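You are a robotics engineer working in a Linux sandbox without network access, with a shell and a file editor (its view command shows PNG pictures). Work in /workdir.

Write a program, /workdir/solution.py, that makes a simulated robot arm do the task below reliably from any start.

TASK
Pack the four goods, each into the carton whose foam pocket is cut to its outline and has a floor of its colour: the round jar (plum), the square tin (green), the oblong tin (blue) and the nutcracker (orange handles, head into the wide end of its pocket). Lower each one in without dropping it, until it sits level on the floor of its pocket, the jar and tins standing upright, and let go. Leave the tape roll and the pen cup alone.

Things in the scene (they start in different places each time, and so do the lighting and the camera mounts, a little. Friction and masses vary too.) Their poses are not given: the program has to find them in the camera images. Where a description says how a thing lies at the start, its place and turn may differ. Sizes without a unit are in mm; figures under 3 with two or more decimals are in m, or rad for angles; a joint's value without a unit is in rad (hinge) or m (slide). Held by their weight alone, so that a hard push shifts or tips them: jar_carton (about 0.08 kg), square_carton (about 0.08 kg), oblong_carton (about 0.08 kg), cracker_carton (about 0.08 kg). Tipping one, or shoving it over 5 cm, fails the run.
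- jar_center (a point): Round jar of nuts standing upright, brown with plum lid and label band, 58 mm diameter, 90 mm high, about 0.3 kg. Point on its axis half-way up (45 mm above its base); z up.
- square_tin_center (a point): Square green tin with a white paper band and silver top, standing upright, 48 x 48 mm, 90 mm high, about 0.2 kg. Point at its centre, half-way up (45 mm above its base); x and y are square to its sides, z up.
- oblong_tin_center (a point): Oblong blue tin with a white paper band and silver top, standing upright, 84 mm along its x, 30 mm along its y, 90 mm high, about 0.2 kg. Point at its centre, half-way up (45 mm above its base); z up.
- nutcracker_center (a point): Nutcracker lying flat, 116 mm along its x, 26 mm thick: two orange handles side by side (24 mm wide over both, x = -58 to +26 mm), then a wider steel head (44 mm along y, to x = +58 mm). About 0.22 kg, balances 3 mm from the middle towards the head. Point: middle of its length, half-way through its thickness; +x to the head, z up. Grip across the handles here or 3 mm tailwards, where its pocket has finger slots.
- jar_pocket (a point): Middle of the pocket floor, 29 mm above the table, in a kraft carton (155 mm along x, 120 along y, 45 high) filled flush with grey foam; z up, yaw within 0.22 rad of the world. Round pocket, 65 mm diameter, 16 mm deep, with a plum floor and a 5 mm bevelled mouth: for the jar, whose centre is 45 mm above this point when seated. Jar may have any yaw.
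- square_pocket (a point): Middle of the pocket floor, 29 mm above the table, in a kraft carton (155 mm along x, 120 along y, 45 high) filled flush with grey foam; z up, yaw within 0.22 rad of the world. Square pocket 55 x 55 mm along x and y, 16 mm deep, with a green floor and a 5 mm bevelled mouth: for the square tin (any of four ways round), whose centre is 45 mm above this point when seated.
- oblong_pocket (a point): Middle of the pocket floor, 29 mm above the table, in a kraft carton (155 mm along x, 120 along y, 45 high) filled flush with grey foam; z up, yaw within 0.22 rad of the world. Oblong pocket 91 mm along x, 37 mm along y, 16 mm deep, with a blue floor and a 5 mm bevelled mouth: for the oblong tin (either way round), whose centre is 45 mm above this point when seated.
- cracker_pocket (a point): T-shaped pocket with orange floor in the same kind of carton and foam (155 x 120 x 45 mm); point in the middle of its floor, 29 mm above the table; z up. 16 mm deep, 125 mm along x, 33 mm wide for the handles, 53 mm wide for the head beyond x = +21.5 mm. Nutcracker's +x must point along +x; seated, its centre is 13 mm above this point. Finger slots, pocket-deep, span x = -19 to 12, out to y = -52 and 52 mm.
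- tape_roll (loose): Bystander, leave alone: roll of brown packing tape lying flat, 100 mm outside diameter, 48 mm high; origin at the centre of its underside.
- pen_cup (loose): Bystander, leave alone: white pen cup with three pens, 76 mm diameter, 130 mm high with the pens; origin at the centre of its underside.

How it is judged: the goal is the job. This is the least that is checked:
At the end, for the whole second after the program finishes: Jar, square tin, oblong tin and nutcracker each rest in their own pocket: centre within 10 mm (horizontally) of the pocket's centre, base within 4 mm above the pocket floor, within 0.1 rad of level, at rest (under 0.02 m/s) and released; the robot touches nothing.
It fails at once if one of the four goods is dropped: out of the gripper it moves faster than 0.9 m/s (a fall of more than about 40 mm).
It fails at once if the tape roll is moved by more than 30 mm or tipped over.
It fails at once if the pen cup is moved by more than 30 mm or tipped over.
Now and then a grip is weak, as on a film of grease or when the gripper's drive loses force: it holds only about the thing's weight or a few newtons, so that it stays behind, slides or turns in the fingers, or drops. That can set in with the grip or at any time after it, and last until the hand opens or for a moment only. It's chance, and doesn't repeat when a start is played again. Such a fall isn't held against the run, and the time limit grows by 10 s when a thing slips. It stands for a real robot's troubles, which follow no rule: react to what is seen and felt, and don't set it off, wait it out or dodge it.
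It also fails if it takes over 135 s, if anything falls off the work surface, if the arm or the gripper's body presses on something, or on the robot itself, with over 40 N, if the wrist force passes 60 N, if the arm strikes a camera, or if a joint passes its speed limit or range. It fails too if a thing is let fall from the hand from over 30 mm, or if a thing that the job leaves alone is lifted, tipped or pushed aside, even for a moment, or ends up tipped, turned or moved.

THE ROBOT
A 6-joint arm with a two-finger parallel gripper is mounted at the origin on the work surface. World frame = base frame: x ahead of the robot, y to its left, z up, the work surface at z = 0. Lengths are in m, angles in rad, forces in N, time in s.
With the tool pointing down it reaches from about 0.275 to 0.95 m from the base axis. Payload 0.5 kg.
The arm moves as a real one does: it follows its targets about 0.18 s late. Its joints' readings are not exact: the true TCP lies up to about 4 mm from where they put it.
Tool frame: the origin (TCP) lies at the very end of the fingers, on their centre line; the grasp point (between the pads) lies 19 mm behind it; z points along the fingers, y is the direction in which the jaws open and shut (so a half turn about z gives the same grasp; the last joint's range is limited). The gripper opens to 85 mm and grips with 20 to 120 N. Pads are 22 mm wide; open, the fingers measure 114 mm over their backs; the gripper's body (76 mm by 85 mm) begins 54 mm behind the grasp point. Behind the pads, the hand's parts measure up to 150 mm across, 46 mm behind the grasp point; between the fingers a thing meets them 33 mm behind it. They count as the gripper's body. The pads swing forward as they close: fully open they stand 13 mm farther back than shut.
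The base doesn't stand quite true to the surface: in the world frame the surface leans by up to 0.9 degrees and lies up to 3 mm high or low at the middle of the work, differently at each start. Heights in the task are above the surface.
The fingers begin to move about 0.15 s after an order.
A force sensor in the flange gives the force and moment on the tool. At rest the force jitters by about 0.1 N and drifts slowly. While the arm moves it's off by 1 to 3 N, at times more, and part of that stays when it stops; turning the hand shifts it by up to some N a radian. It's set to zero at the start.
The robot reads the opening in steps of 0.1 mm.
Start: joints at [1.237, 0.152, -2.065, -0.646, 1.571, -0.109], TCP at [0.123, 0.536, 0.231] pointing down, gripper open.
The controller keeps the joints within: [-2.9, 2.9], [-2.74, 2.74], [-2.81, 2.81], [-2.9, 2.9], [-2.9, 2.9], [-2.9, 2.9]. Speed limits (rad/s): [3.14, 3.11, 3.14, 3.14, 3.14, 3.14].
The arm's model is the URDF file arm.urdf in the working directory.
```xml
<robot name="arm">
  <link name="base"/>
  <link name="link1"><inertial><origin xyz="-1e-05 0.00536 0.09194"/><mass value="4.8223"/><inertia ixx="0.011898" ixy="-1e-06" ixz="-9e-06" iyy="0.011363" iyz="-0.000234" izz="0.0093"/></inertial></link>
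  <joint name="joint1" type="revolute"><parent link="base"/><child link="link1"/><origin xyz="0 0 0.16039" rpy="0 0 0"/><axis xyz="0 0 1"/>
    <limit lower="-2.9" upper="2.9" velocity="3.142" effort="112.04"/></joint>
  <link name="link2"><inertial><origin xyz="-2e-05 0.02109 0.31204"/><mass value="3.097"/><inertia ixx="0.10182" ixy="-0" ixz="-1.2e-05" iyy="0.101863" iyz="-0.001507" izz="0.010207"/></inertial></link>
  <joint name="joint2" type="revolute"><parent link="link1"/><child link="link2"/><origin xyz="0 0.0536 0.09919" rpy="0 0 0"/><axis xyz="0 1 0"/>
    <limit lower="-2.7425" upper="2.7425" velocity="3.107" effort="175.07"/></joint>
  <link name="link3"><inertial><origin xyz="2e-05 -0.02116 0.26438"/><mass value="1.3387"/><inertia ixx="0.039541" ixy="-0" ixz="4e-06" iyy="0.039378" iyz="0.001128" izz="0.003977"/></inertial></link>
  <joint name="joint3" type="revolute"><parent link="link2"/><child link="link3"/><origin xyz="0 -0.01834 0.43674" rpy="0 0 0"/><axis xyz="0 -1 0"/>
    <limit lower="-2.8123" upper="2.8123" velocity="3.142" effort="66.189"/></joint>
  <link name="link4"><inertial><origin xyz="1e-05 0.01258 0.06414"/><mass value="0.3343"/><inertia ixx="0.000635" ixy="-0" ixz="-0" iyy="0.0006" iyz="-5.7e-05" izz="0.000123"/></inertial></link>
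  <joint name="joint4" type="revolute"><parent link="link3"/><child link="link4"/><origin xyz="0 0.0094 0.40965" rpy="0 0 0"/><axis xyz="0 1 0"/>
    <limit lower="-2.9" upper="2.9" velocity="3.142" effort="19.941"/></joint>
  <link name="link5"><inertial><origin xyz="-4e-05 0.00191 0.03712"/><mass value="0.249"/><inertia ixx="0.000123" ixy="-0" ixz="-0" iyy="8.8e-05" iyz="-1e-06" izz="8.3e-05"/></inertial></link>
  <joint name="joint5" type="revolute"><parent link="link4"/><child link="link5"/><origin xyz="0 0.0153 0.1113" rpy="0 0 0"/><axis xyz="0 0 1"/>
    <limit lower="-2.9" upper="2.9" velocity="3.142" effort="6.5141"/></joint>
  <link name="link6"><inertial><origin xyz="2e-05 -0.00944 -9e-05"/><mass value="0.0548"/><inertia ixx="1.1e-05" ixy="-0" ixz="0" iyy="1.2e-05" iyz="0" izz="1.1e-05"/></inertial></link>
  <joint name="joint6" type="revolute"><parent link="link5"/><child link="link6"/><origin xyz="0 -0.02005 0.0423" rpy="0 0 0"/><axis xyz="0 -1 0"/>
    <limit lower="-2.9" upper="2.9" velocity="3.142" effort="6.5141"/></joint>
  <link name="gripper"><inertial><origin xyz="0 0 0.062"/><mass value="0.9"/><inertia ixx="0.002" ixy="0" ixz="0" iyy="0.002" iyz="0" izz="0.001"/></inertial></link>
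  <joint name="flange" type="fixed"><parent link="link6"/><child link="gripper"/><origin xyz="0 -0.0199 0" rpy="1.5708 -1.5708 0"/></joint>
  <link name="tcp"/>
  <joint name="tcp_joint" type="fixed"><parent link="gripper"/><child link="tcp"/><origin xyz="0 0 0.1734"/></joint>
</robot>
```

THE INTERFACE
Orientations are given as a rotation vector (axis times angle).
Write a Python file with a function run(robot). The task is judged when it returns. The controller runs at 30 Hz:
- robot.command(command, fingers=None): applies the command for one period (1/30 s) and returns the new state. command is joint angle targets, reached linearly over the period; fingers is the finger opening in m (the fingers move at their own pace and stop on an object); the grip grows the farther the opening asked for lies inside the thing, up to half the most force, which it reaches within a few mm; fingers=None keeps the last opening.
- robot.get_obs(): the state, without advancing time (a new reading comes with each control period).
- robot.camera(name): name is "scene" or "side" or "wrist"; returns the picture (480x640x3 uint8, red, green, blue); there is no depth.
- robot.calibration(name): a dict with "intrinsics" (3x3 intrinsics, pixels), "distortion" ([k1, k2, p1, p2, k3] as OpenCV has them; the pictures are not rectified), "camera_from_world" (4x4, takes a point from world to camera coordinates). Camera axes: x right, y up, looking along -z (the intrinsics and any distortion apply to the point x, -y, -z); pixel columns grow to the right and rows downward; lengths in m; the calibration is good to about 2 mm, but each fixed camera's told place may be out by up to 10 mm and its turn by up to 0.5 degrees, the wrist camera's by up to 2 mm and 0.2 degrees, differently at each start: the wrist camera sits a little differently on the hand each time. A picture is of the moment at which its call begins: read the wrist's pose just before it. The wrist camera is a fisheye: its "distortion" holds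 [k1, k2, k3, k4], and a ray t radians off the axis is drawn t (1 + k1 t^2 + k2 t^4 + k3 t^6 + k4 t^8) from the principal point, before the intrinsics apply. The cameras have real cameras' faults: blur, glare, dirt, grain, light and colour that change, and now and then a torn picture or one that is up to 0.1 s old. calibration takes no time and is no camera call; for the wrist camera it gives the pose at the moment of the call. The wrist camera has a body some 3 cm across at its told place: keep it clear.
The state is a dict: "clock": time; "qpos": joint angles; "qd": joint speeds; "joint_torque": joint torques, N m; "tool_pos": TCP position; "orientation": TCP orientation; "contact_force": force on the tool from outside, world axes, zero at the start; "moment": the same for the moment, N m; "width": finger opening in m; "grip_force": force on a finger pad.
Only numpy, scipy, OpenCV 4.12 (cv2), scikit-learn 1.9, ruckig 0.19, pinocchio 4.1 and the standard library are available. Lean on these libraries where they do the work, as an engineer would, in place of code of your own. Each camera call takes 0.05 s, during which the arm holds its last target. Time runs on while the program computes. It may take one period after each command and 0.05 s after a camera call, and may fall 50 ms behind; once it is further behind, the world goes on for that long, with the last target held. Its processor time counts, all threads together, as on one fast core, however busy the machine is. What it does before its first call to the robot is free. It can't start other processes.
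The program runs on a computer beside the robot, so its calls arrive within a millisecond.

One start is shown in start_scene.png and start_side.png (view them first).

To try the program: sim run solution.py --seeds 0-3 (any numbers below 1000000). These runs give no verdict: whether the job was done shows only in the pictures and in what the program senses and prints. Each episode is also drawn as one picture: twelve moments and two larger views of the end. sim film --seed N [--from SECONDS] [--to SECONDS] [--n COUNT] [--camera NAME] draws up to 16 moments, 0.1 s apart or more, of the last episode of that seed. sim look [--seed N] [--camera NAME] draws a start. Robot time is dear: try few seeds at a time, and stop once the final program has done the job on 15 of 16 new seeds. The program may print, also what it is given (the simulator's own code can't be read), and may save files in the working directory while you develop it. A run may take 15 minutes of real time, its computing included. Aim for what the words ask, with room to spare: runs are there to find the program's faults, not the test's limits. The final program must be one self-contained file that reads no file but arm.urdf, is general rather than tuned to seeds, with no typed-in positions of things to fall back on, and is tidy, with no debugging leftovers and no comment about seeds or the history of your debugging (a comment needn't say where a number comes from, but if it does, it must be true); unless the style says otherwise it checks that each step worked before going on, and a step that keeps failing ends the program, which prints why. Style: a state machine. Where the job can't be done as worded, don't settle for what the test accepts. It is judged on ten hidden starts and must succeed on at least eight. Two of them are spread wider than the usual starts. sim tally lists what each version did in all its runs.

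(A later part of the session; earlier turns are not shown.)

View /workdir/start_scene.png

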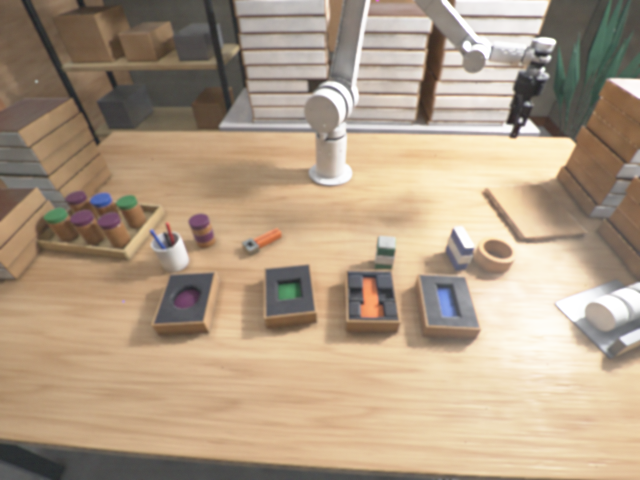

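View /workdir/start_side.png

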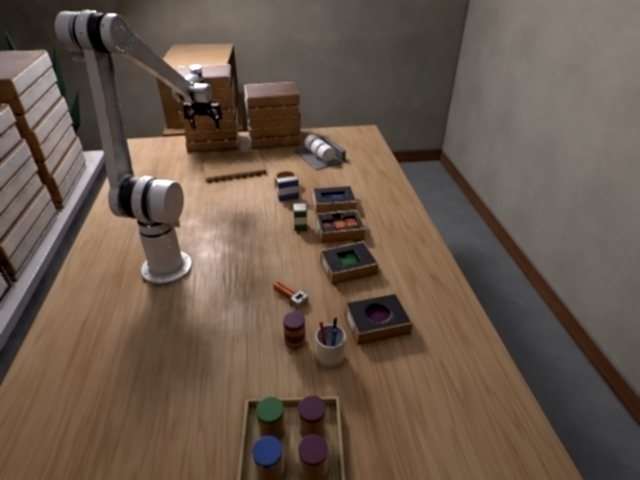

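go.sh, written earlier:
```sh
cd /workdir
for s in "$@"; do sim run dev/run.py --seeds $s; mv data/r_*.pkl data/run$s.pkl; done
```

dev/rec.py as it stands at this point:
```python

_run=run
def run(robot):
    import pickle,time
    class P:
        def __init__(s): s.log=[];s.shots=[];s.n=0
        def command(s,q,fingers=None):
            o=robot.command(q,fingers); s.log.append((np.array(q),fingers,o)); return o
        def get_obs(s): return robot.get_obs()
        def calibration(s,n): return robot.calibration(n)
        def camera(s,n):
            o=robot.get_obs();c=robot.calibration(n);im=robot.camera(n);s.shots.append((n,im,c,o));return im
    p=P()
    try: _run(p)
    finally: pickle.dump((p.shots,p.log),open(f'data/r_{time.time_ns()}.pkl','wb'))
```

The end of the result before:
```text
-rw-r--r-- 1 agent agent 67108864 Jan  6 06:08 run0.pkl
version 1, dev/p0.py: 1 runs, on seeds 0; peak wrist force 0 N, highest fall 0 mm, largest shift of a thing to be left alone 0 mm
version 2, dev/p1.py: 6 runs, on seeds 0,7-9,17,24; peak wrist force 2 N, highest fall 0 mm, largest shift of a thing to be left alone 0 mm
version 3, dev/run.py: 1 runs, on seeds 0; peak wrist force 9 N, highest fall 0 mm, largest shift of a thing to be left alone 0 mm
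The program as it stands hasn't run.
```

```bash
cd /workdir; rm data/run0.pkl; sed -i "s/finally: pickle.dump((p.shots,p.log)/finally: pickle.dump(([(n,cv2.imencode('.jpg',im,[cv2.IMWRITE_JPEG_QUALITY,97,cv2.IMWRITE_JPEG_SAMPLING_FACTOR,cv2.IMWRITE_JPEG_SAMPLING_FACTOR_444])[1],c,o) for n,im,c,o in p.shots],p.log)/" dev/rec.py; cat dev/a_vis.py dev/b_arm.py dev/c_task.py dev/rec.py > dev/run.py; bash dev/go.sh 1 2 3 4
```

```text
seed 1: ran (81.06 s, 2.23 s of it while the program computed)
  peaks (forces smoothed over 0.04 s; joint_speed as a share of its limit): {'wrist_N': 9.2, 'joint_speed': 0.6}
  printed:
       5.0 s  pocket square tin 0.88 [ 0.686  -0.0909  0.0273] -0.048
       5.0 s  pocket jar 0.81 [0.6522 0.2752 0.0303] 0.190
       5.0 s  pocket oblong tin 0.83 [0.6486 0.1082 0.0278] 0.010
       5.0 s  pocket nutcracker 0.89 [ 0.6007 -0.2988  0.029 ] -0.025
       5.0 s  square tin 0.75 [0.3418 0.3452 0.0557] 1.251
       5.0 s  jar 0.82 [ 0.3508 -0.2994  0.0506] -0.270
       5.0 s  oblong tin 0.78 [ 0.4104 -0.0985  0.053 ] 1.627
       5.0 s  nutcracker 0.67 [0.4175 0.1644 0.018 ] -2.535
       5.0 s  cup 0.84 [ 0.443  -0.4427  0.0465]
       5.0 s  == square tin 0.04 0.00 0.00
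       8.6 s  pocket [0.89424261] [ 0.0022 -0.0007 -0.0022]
      12.0 s  good [0.62104081] [-0.0038 -0.0013 -0.0072] -0.010
      15.7 s  grip False 0.047214 62.0 [ 0.05387994 -0.19991005  4.53507768]
      16.5 s  lifted 0.047214 61.8 [-0.33399176 -0.21220035 -2.66021767]
      22.4 s  placed True dz 0.0038 0.047214 62.7
      24.5 s  verify carton moved [-0.0001  0.0002 -0.0003] good [0.    0.001 0.   ] [0.4358064]
      24.5 s  == jar 0.00 5.76 0.00
      26.3 s  pocket [0.86615424] [ 0.0006  0.0003 -0.0051]
      29.6 s  good [0.69590968] [ 0.0042 -0.0015 -0.0037] 0.000
      33.3 s  grip False 0.056729999999999996 63.6 [ 0.65956475 -0.01782454  3.24213373]
      34.1 s  lifted 0.056729999999999996 64.1 [ 0.16437443 -0.16707891 -3.23975286]
      40.4 s  placed True dz 0.0018 0.056729999999999996 64.7
      42.4 s  verify carton moved [ 0.      0.0001 -0.0004] good [0.0004 0.0006 0.0028] [0.56666093]
      42.4 s  == oblong tin 0.13 3.14 0.00
      43.8 s  pocket [0.89022568] [ 0.0005 -0.0002 -0.003 ]
      46.9 s  good [0.84234869] [ 0.0033 -0.0015 -0.0065] 0.003
      50.6 s  grip False 0.02928 59.7 [-0.19501739  0.31260351  2.15793715]
      51.4 s  lifted 0.02928 59.5 [-0.26558374  0.33910793 -2.87686083]
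      56.8 s  placed True dz 0.0029 0.02928 60.5
      58.9 s  verify carton moved [ 0.0001 -0.0001 -0.0001] good [ 0.     -0.0001 -0.    ] [0.58964686]
      58.9 s  == nutcracker 0.70 3.14 3.14
      61.5 s  pocket [0.91425924] [ 0.0051 -0.0046 -0.0031]
      65.7 s  good [0.83503057] [-0.0013 -0.0025 -0.0041] 0.003
      69.8 s  grip False 0.022692 61.3 [0.0130024  0.129271   0.97388649]
      70.8 s  lifted 0.022692 60.9 [ 0.34703711  0.25371639 -2.70708916]
      77.2 s  placed True dz 0.0046 0.022448 67.2
      79.4 s  verify carton moved [-0.0002  0.0001  0.0001] good [-0.0004 -0.0009  0.0047] [0.6360519]
seed 1 drawn, picture: /workdir/pics/film_9_1.png
1 run
seed 2: ran (76.44 s, 1.81 s of it while the program computed)
  peaks (forces smoothed over 0.04 s; joint_speed as a share of its limit): {'wrist_N': 7.99, 'joint_speed': 0.54}
  printed:
       5.0 s  pocket square tin 0.89 [ 0.6178 -0.1975  0.0278] -0.208
       5.0 s  pocket jar 0.81 [0.5442 0.1182 0.0318] -0.192
       5.0 s  pocket oblong tin 0.91 [ 0.5042 -0.3343  0.0276] -0.166
       5.0 s  pocket nutcracker 0.78 [0.5958 0.3332 0.0352] 0.047
       5.0 s  square tin 0.63 [ 0.4394 -0.1885  0.0459] 0.136
       5.0 s  jar 0.74 [ 0.55   -0.0658  0.0441] 0.875
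       5.0 s  oblong tin 0.68 [0.3999 0.1931 0.0519] 2.655
       5.0 s  nutcracker 0.60 [0.4224 0.2912 0.0203] -0.208
       5.0 s  cup 0.67 [ 0.5012 -0.4645  0.0363]
       5.0 s  == square tin 0.09 4.71 0.00
       8.3 s  pocket [0.85252917] [ 0.0022 -0.0002 -0.0031]
      11.6 s  good [0.56775518] [ 0.0032  0.0016 -0.0025] -0.007
      15.3 s  grip False 0.047214 63.0 [-0.09582444  1.03893354  3.49714261]
      16.1 s  lifted 0.047214 62.3 [-0.45778868  0.26892098 -2.25861408]
      21.4 s  placed True dz 0.0036 0.047214 63.0
      23.4 s  verify carton moved [ 0.      0.0002 -0.0002] good [-0.0003 -0.0012 -0.    ] [0.4348206]
      23.4 s  == jar 0.03 4.71 0.52
      25.1 s  pocket [0.79393007] [ 0.0004 -0.0011 -0.0041]
      28.0 s  good [0.61413001] [ 0.0017  0.0018 -0.0007] 0.000
      31.7 s  grip False 0.056729999999999996 64.1 [0.37730609 0.15048755 2.60791308]
      32.5 s  lifted 0.056729999999999996 64.2 [ 0.00738456  0.29293001 -3.28905479]
      37.6 s  placed True dz 0.0021 0.056729999999999996 65.0
      39.6 s  verify carton moved [ 0.      0.0002 -0.0003] good [-0.0006 -0.0004  0.0021] [0.50050325]
      39.6 s  == oblong tin 3.27 3.14 0.00
      41.5 s  pocket [0.78210365] [ 0.0031 -0.0019 -0.0045]
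      45.2 s  good [0.79553433] [-0.0025  0.0013 -0.0048] 0.005
      48.9 s  grip False 0.02928 61.0 [-0.12961103 -0.55870118  1.85479588]
      49.8 s  lifted 0.02928 60.4 [-0.06172484 -0.09890706 -2.17428664]
      55.7 s  placed True dz 0.0029 0.02928 61.5
      57.7 s  verify carton moved [ 0.0001 -0.0003 -0.0001] good [0.     0.0002 0.    ] [0.46460042]
      57.7 s  == nutcracker 0.06 0.00 0.00
      60.1 s  pocket [0.90277734] [-0.0007  0.0014 -0.0051]
      62.9 s  good [0.75544066] [-0.0013 -0.0001 -0.005 ] 0.015
      66.8 s  grip False 0.022692 62.2 [-0.50627065 -0.47186063  1.5848651 ]
      67.6 s  lifted 0.022692 61.9 [-0.26741914 -0.02256283 -2.24069997]
      72.7 s  placed True dz 0.0020 0.022692 62.9
      74.8 s  verify carton moved [ 0.0001  0.0003 -0.0001] good [ 0.0006 -0.0002 -0.0007] [0.6251639]
seed 2 drawn, picture: /workdir/pics/film_10_2.png
1 run
seed 3: ran (78.34 s, 2.98 s of it while the program computed)
  peaks (forces smoothed over 0.04 s; joint_speed as a share of its limit): {'wrist_N': 8.15, 'joint_speed': 0.55}
  printed:
       5.0 s  pocket square tin 0.93 [ 0.6734 -0.1981  0.0294] -0.161
       5.0 s  pocket jar 0.90 [0.7005 0.0166 0.0319] 0.026
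       5.0 s  pocket oblong tin 0.93 [ 0.5847 -0.3813  0.0268] -0.006
       5.0 s  pocket nutcracker 0.83 [0.5968 0.2704 0.0335] 0.193
       5.0 s  square tin 0.47 [0.4746 0.0889 0.0471] 0.458
       5.0 s  jar 0.70 [0.4732 0.1892 0.0486] 0.960
       5.0 s  oblong tin 0.74 [ 0.4596 -0.1687  0.0455] 2.266
       5.0 s  nutcracker 0.72 [ 0.4947 -0.0201  0.0137] -2.159
       5.0 s  cup 0.79 [ 0.3893 -0.4106  0.0393]
       5.0 s  == square tin 0.14 4.71 0.00
       9.3 s  pocket [0.91097995] [ 0.0025 -0.0012 -0.001 ]
      12.5 s  good [0.65009763] [ 0.0004  0.0003 -0.0024] -0.007
      16.2 s  grip False 0.047214 66.2 [-0.31876255 -0.52230973  2.30692583]
      17.0 s  lifted 0.047214 65.2 [-0.26020694  0.1655789  -2.68109103]
      22.6 s  placed True dz 0.0026 0.047458 43.3
      24.6 s  verify carton moved [ 0.      0.0002 -0.0006] good [-0.0002 -0.0009 -0.    ] [0.43636235]
      24.6 s  == jar 0.00 5.76 0.00
      26.1 s  pocket [0.8941223] [ 0.0015 -0.0009 -0.0022]
      29.1 s  good [0.68815865] [-0.0011 -0.0004 -0.0043] 0.000
      32.7 s  grip False 0.056729999999999996 64.0 [0.13415174 0.14447885 1.9766701 ]
      33.6 s  lifted 0.056729999999999996 64.2 [ 0.08604118 -0.05596304 -3.4478887 ]
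      39.0 s  placed True dz 0.0016 0.056729999999999996 64.8
      41.0 s  verify carton moved [ 0.0002  0.0002 -0.0002] good [0.0006 0.0001 0.0014] [0.5033501]
      41.0 s  == oblong tin 0.06 3.14 0.00
      42.9 s  pocket [0.92063377] [ 0.0035 -0.0019 -0.0011]
      46.1 s  good [0.85087802] [ 0.0025 -0.0016 -0.001 ] -0.000
      49.8 s  grip False 0.02928 61.9 [ 0.36788333 -0.1486057   1.14046762]
      50.6 s  lifted 0.02928 61.4 [ 0.22359002 -0.0834764  -2.91296345]
      55.8 s  placed True dz 0.0040 0.02928 62.0
      57.8 s  verify carton moved [ 0.     -0.0003  0.0001] good [0.    0.003 0.   ] [0.39071316]
      57.8 s  == nutcracker 0.40 0.00 0.00
      60.2 s  pocket [0.9390175] [ 0.0004 -0.0002 -0.0055]
      63.8 s  good [0.82069741] [ 0.0013 -0.0017 -0.0031] 0.002
      67.7 s  grip False 0.022692 60.9 [-0.01147658 -0.0217065  -0.3057374 ]
      68.7 s  lifted 0.022692 60.6 [ 0.18459365  0.23358633 -2.06187786]
      74.6 s  placed True dz 0.0021 0.022692 61.4
      76.7 s  verify carton moved [ 0.0002  0.0001 -0.0007] good [-0.0007  0.0008  0.0004] [0.386865]
seed 3 drawn, picture: /workdir/pics/film_11_3.png
1 run
seed 4: ran (78.58 s, 3.48 s of it while the program computed)
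  peaks (forces smoothed over 0.04 s; joint_speed as a share of its limit): {'wrist_N': 7.73, 'joint_speed': 0.55}
  printed:
       4.9 s  pocket square tin 0.94 [ 0.648  -0.061   0.0294] -0.151
       4.9 s  pocket jar 0.73 [0.6193 0.2683 0.0316] -0.198
       4.9 s  pocket oblong tin 0.95 [ 0.5826 -0.2979  0.0306] -0.013
       4.9 s  pocket nutcracker 0.88 [0.6697 0.0922 0.029 ] -0.061
       4.9 s  square tin 0.81 [ 0.3769 -0.262   0.0507] 0.353
       4.9 s  jar 0.75 [0.4557 0.1554 0.0499] 0.058
       4.9 s  oblong tin 0.67 [ 0.4388 -0.116   0.0485] 0.423
       4.9 s  nutcracker 0.56 [0.3305 0.3392 0.0182] -2.076
       4.9 s  cup 0.80 [ 0.4307 -0.4556  0.0472]
       4.9 s  == square tin 0.02 4.71 0.00
      10.1 s  pocket [0.91320849] [ 0.0014 -0.0012 -0.0019]
      13.0 s  good [0.64546343] [ 0.0022 -0.0031 -0.0013] 0.016
      16.6 s  grip False 0.047335999999999996 63.0 [-0.22341048 -0.37735225  1.82723175]
      17.5 s  lifted 0.047335999999999996 62.8 [ 0.08594539  0.06442372 -2.46917336]
      22.9 s  placed True dz 0.0030 0.047335999999999996 63.5
      24.9 s  verify carton moved [ 0.      0.0003 -0.0002] good [-0.     -0.0001 -0.    ] [0.43019392]
      24.9 s  == jar 0.00 0.00 0.52
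      26.7 s  pocket [0.90242369] [ 0.0007 -0.0004 -0.0045]
      29.4 s  good [0.68192323] [-0.0004 -0.0011 -0.0034] 0.000
      33.1 s  grip False 0.056729999999999996 63.9 [0.49626567 0.05879816 2.07181768]
      34.0 s  lifted 0.056729999999999996 64.2 [ 0.55487058 -0.05565482 -3.10536826]
      39.2 s  placed True dz 0.0017 0.056729999999999996 64.8
      41.1 s  verify carton moved [ 0.      0.0004 -0.0001] good [0.0004 0.001  0.0026] [0.57202001]
      41.1 s  == oblong tin 0.10 0.00 0.00
      43.3 s  pocket [0.92062337] [ 0.0023 -0.0016 -0.002 ]
      46.3 s  good [0.81904489] [ 0.0022  0.0003 -0.0003] -0.004
      50.1 s  grip False 0.029402 59.9 [-0.30740232 -0.1647329   1.18717299]
      50.9 s  lifted 0.029402 59.8 [ 0.09305653 -0.00274872 -2.56990606]
      56.1 s  placed True dz 0.0026 0.029402 59.1
      58.1 s  verify carton moved [ 0.0002 -0.0002 -0.0002] good [0.     0.0025 0.    ] [0.42482748]
      58.1 s  == nutcracker 0.76 0.00 0.00
      60.0 s  pocket [0.93691904] [ 0.0011 -0.0006 -0.0029]
      63.7 s  good [0.85279824] [ 0.0001  0.0001 -0.0026] 0.015
      67.5 s  grip False 0.022692 61.6 [-0.05404978 -0.142694    0.65149603]
      68.5 s  lifted 0.022692 61.3 [-0.22746361 -0.11674535 -1.70171081]
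      74.9 s  placed True dz 0.0036 0.022692 62.4
      77.0 s  verify carton moved [ 0.0001  0.0003 -0.0001] good [-0.0008  0.0012  0.0022] [0.35376997]
seed 4 drawn, picture: /workdir/pics/film_12_4.png
1 run
```

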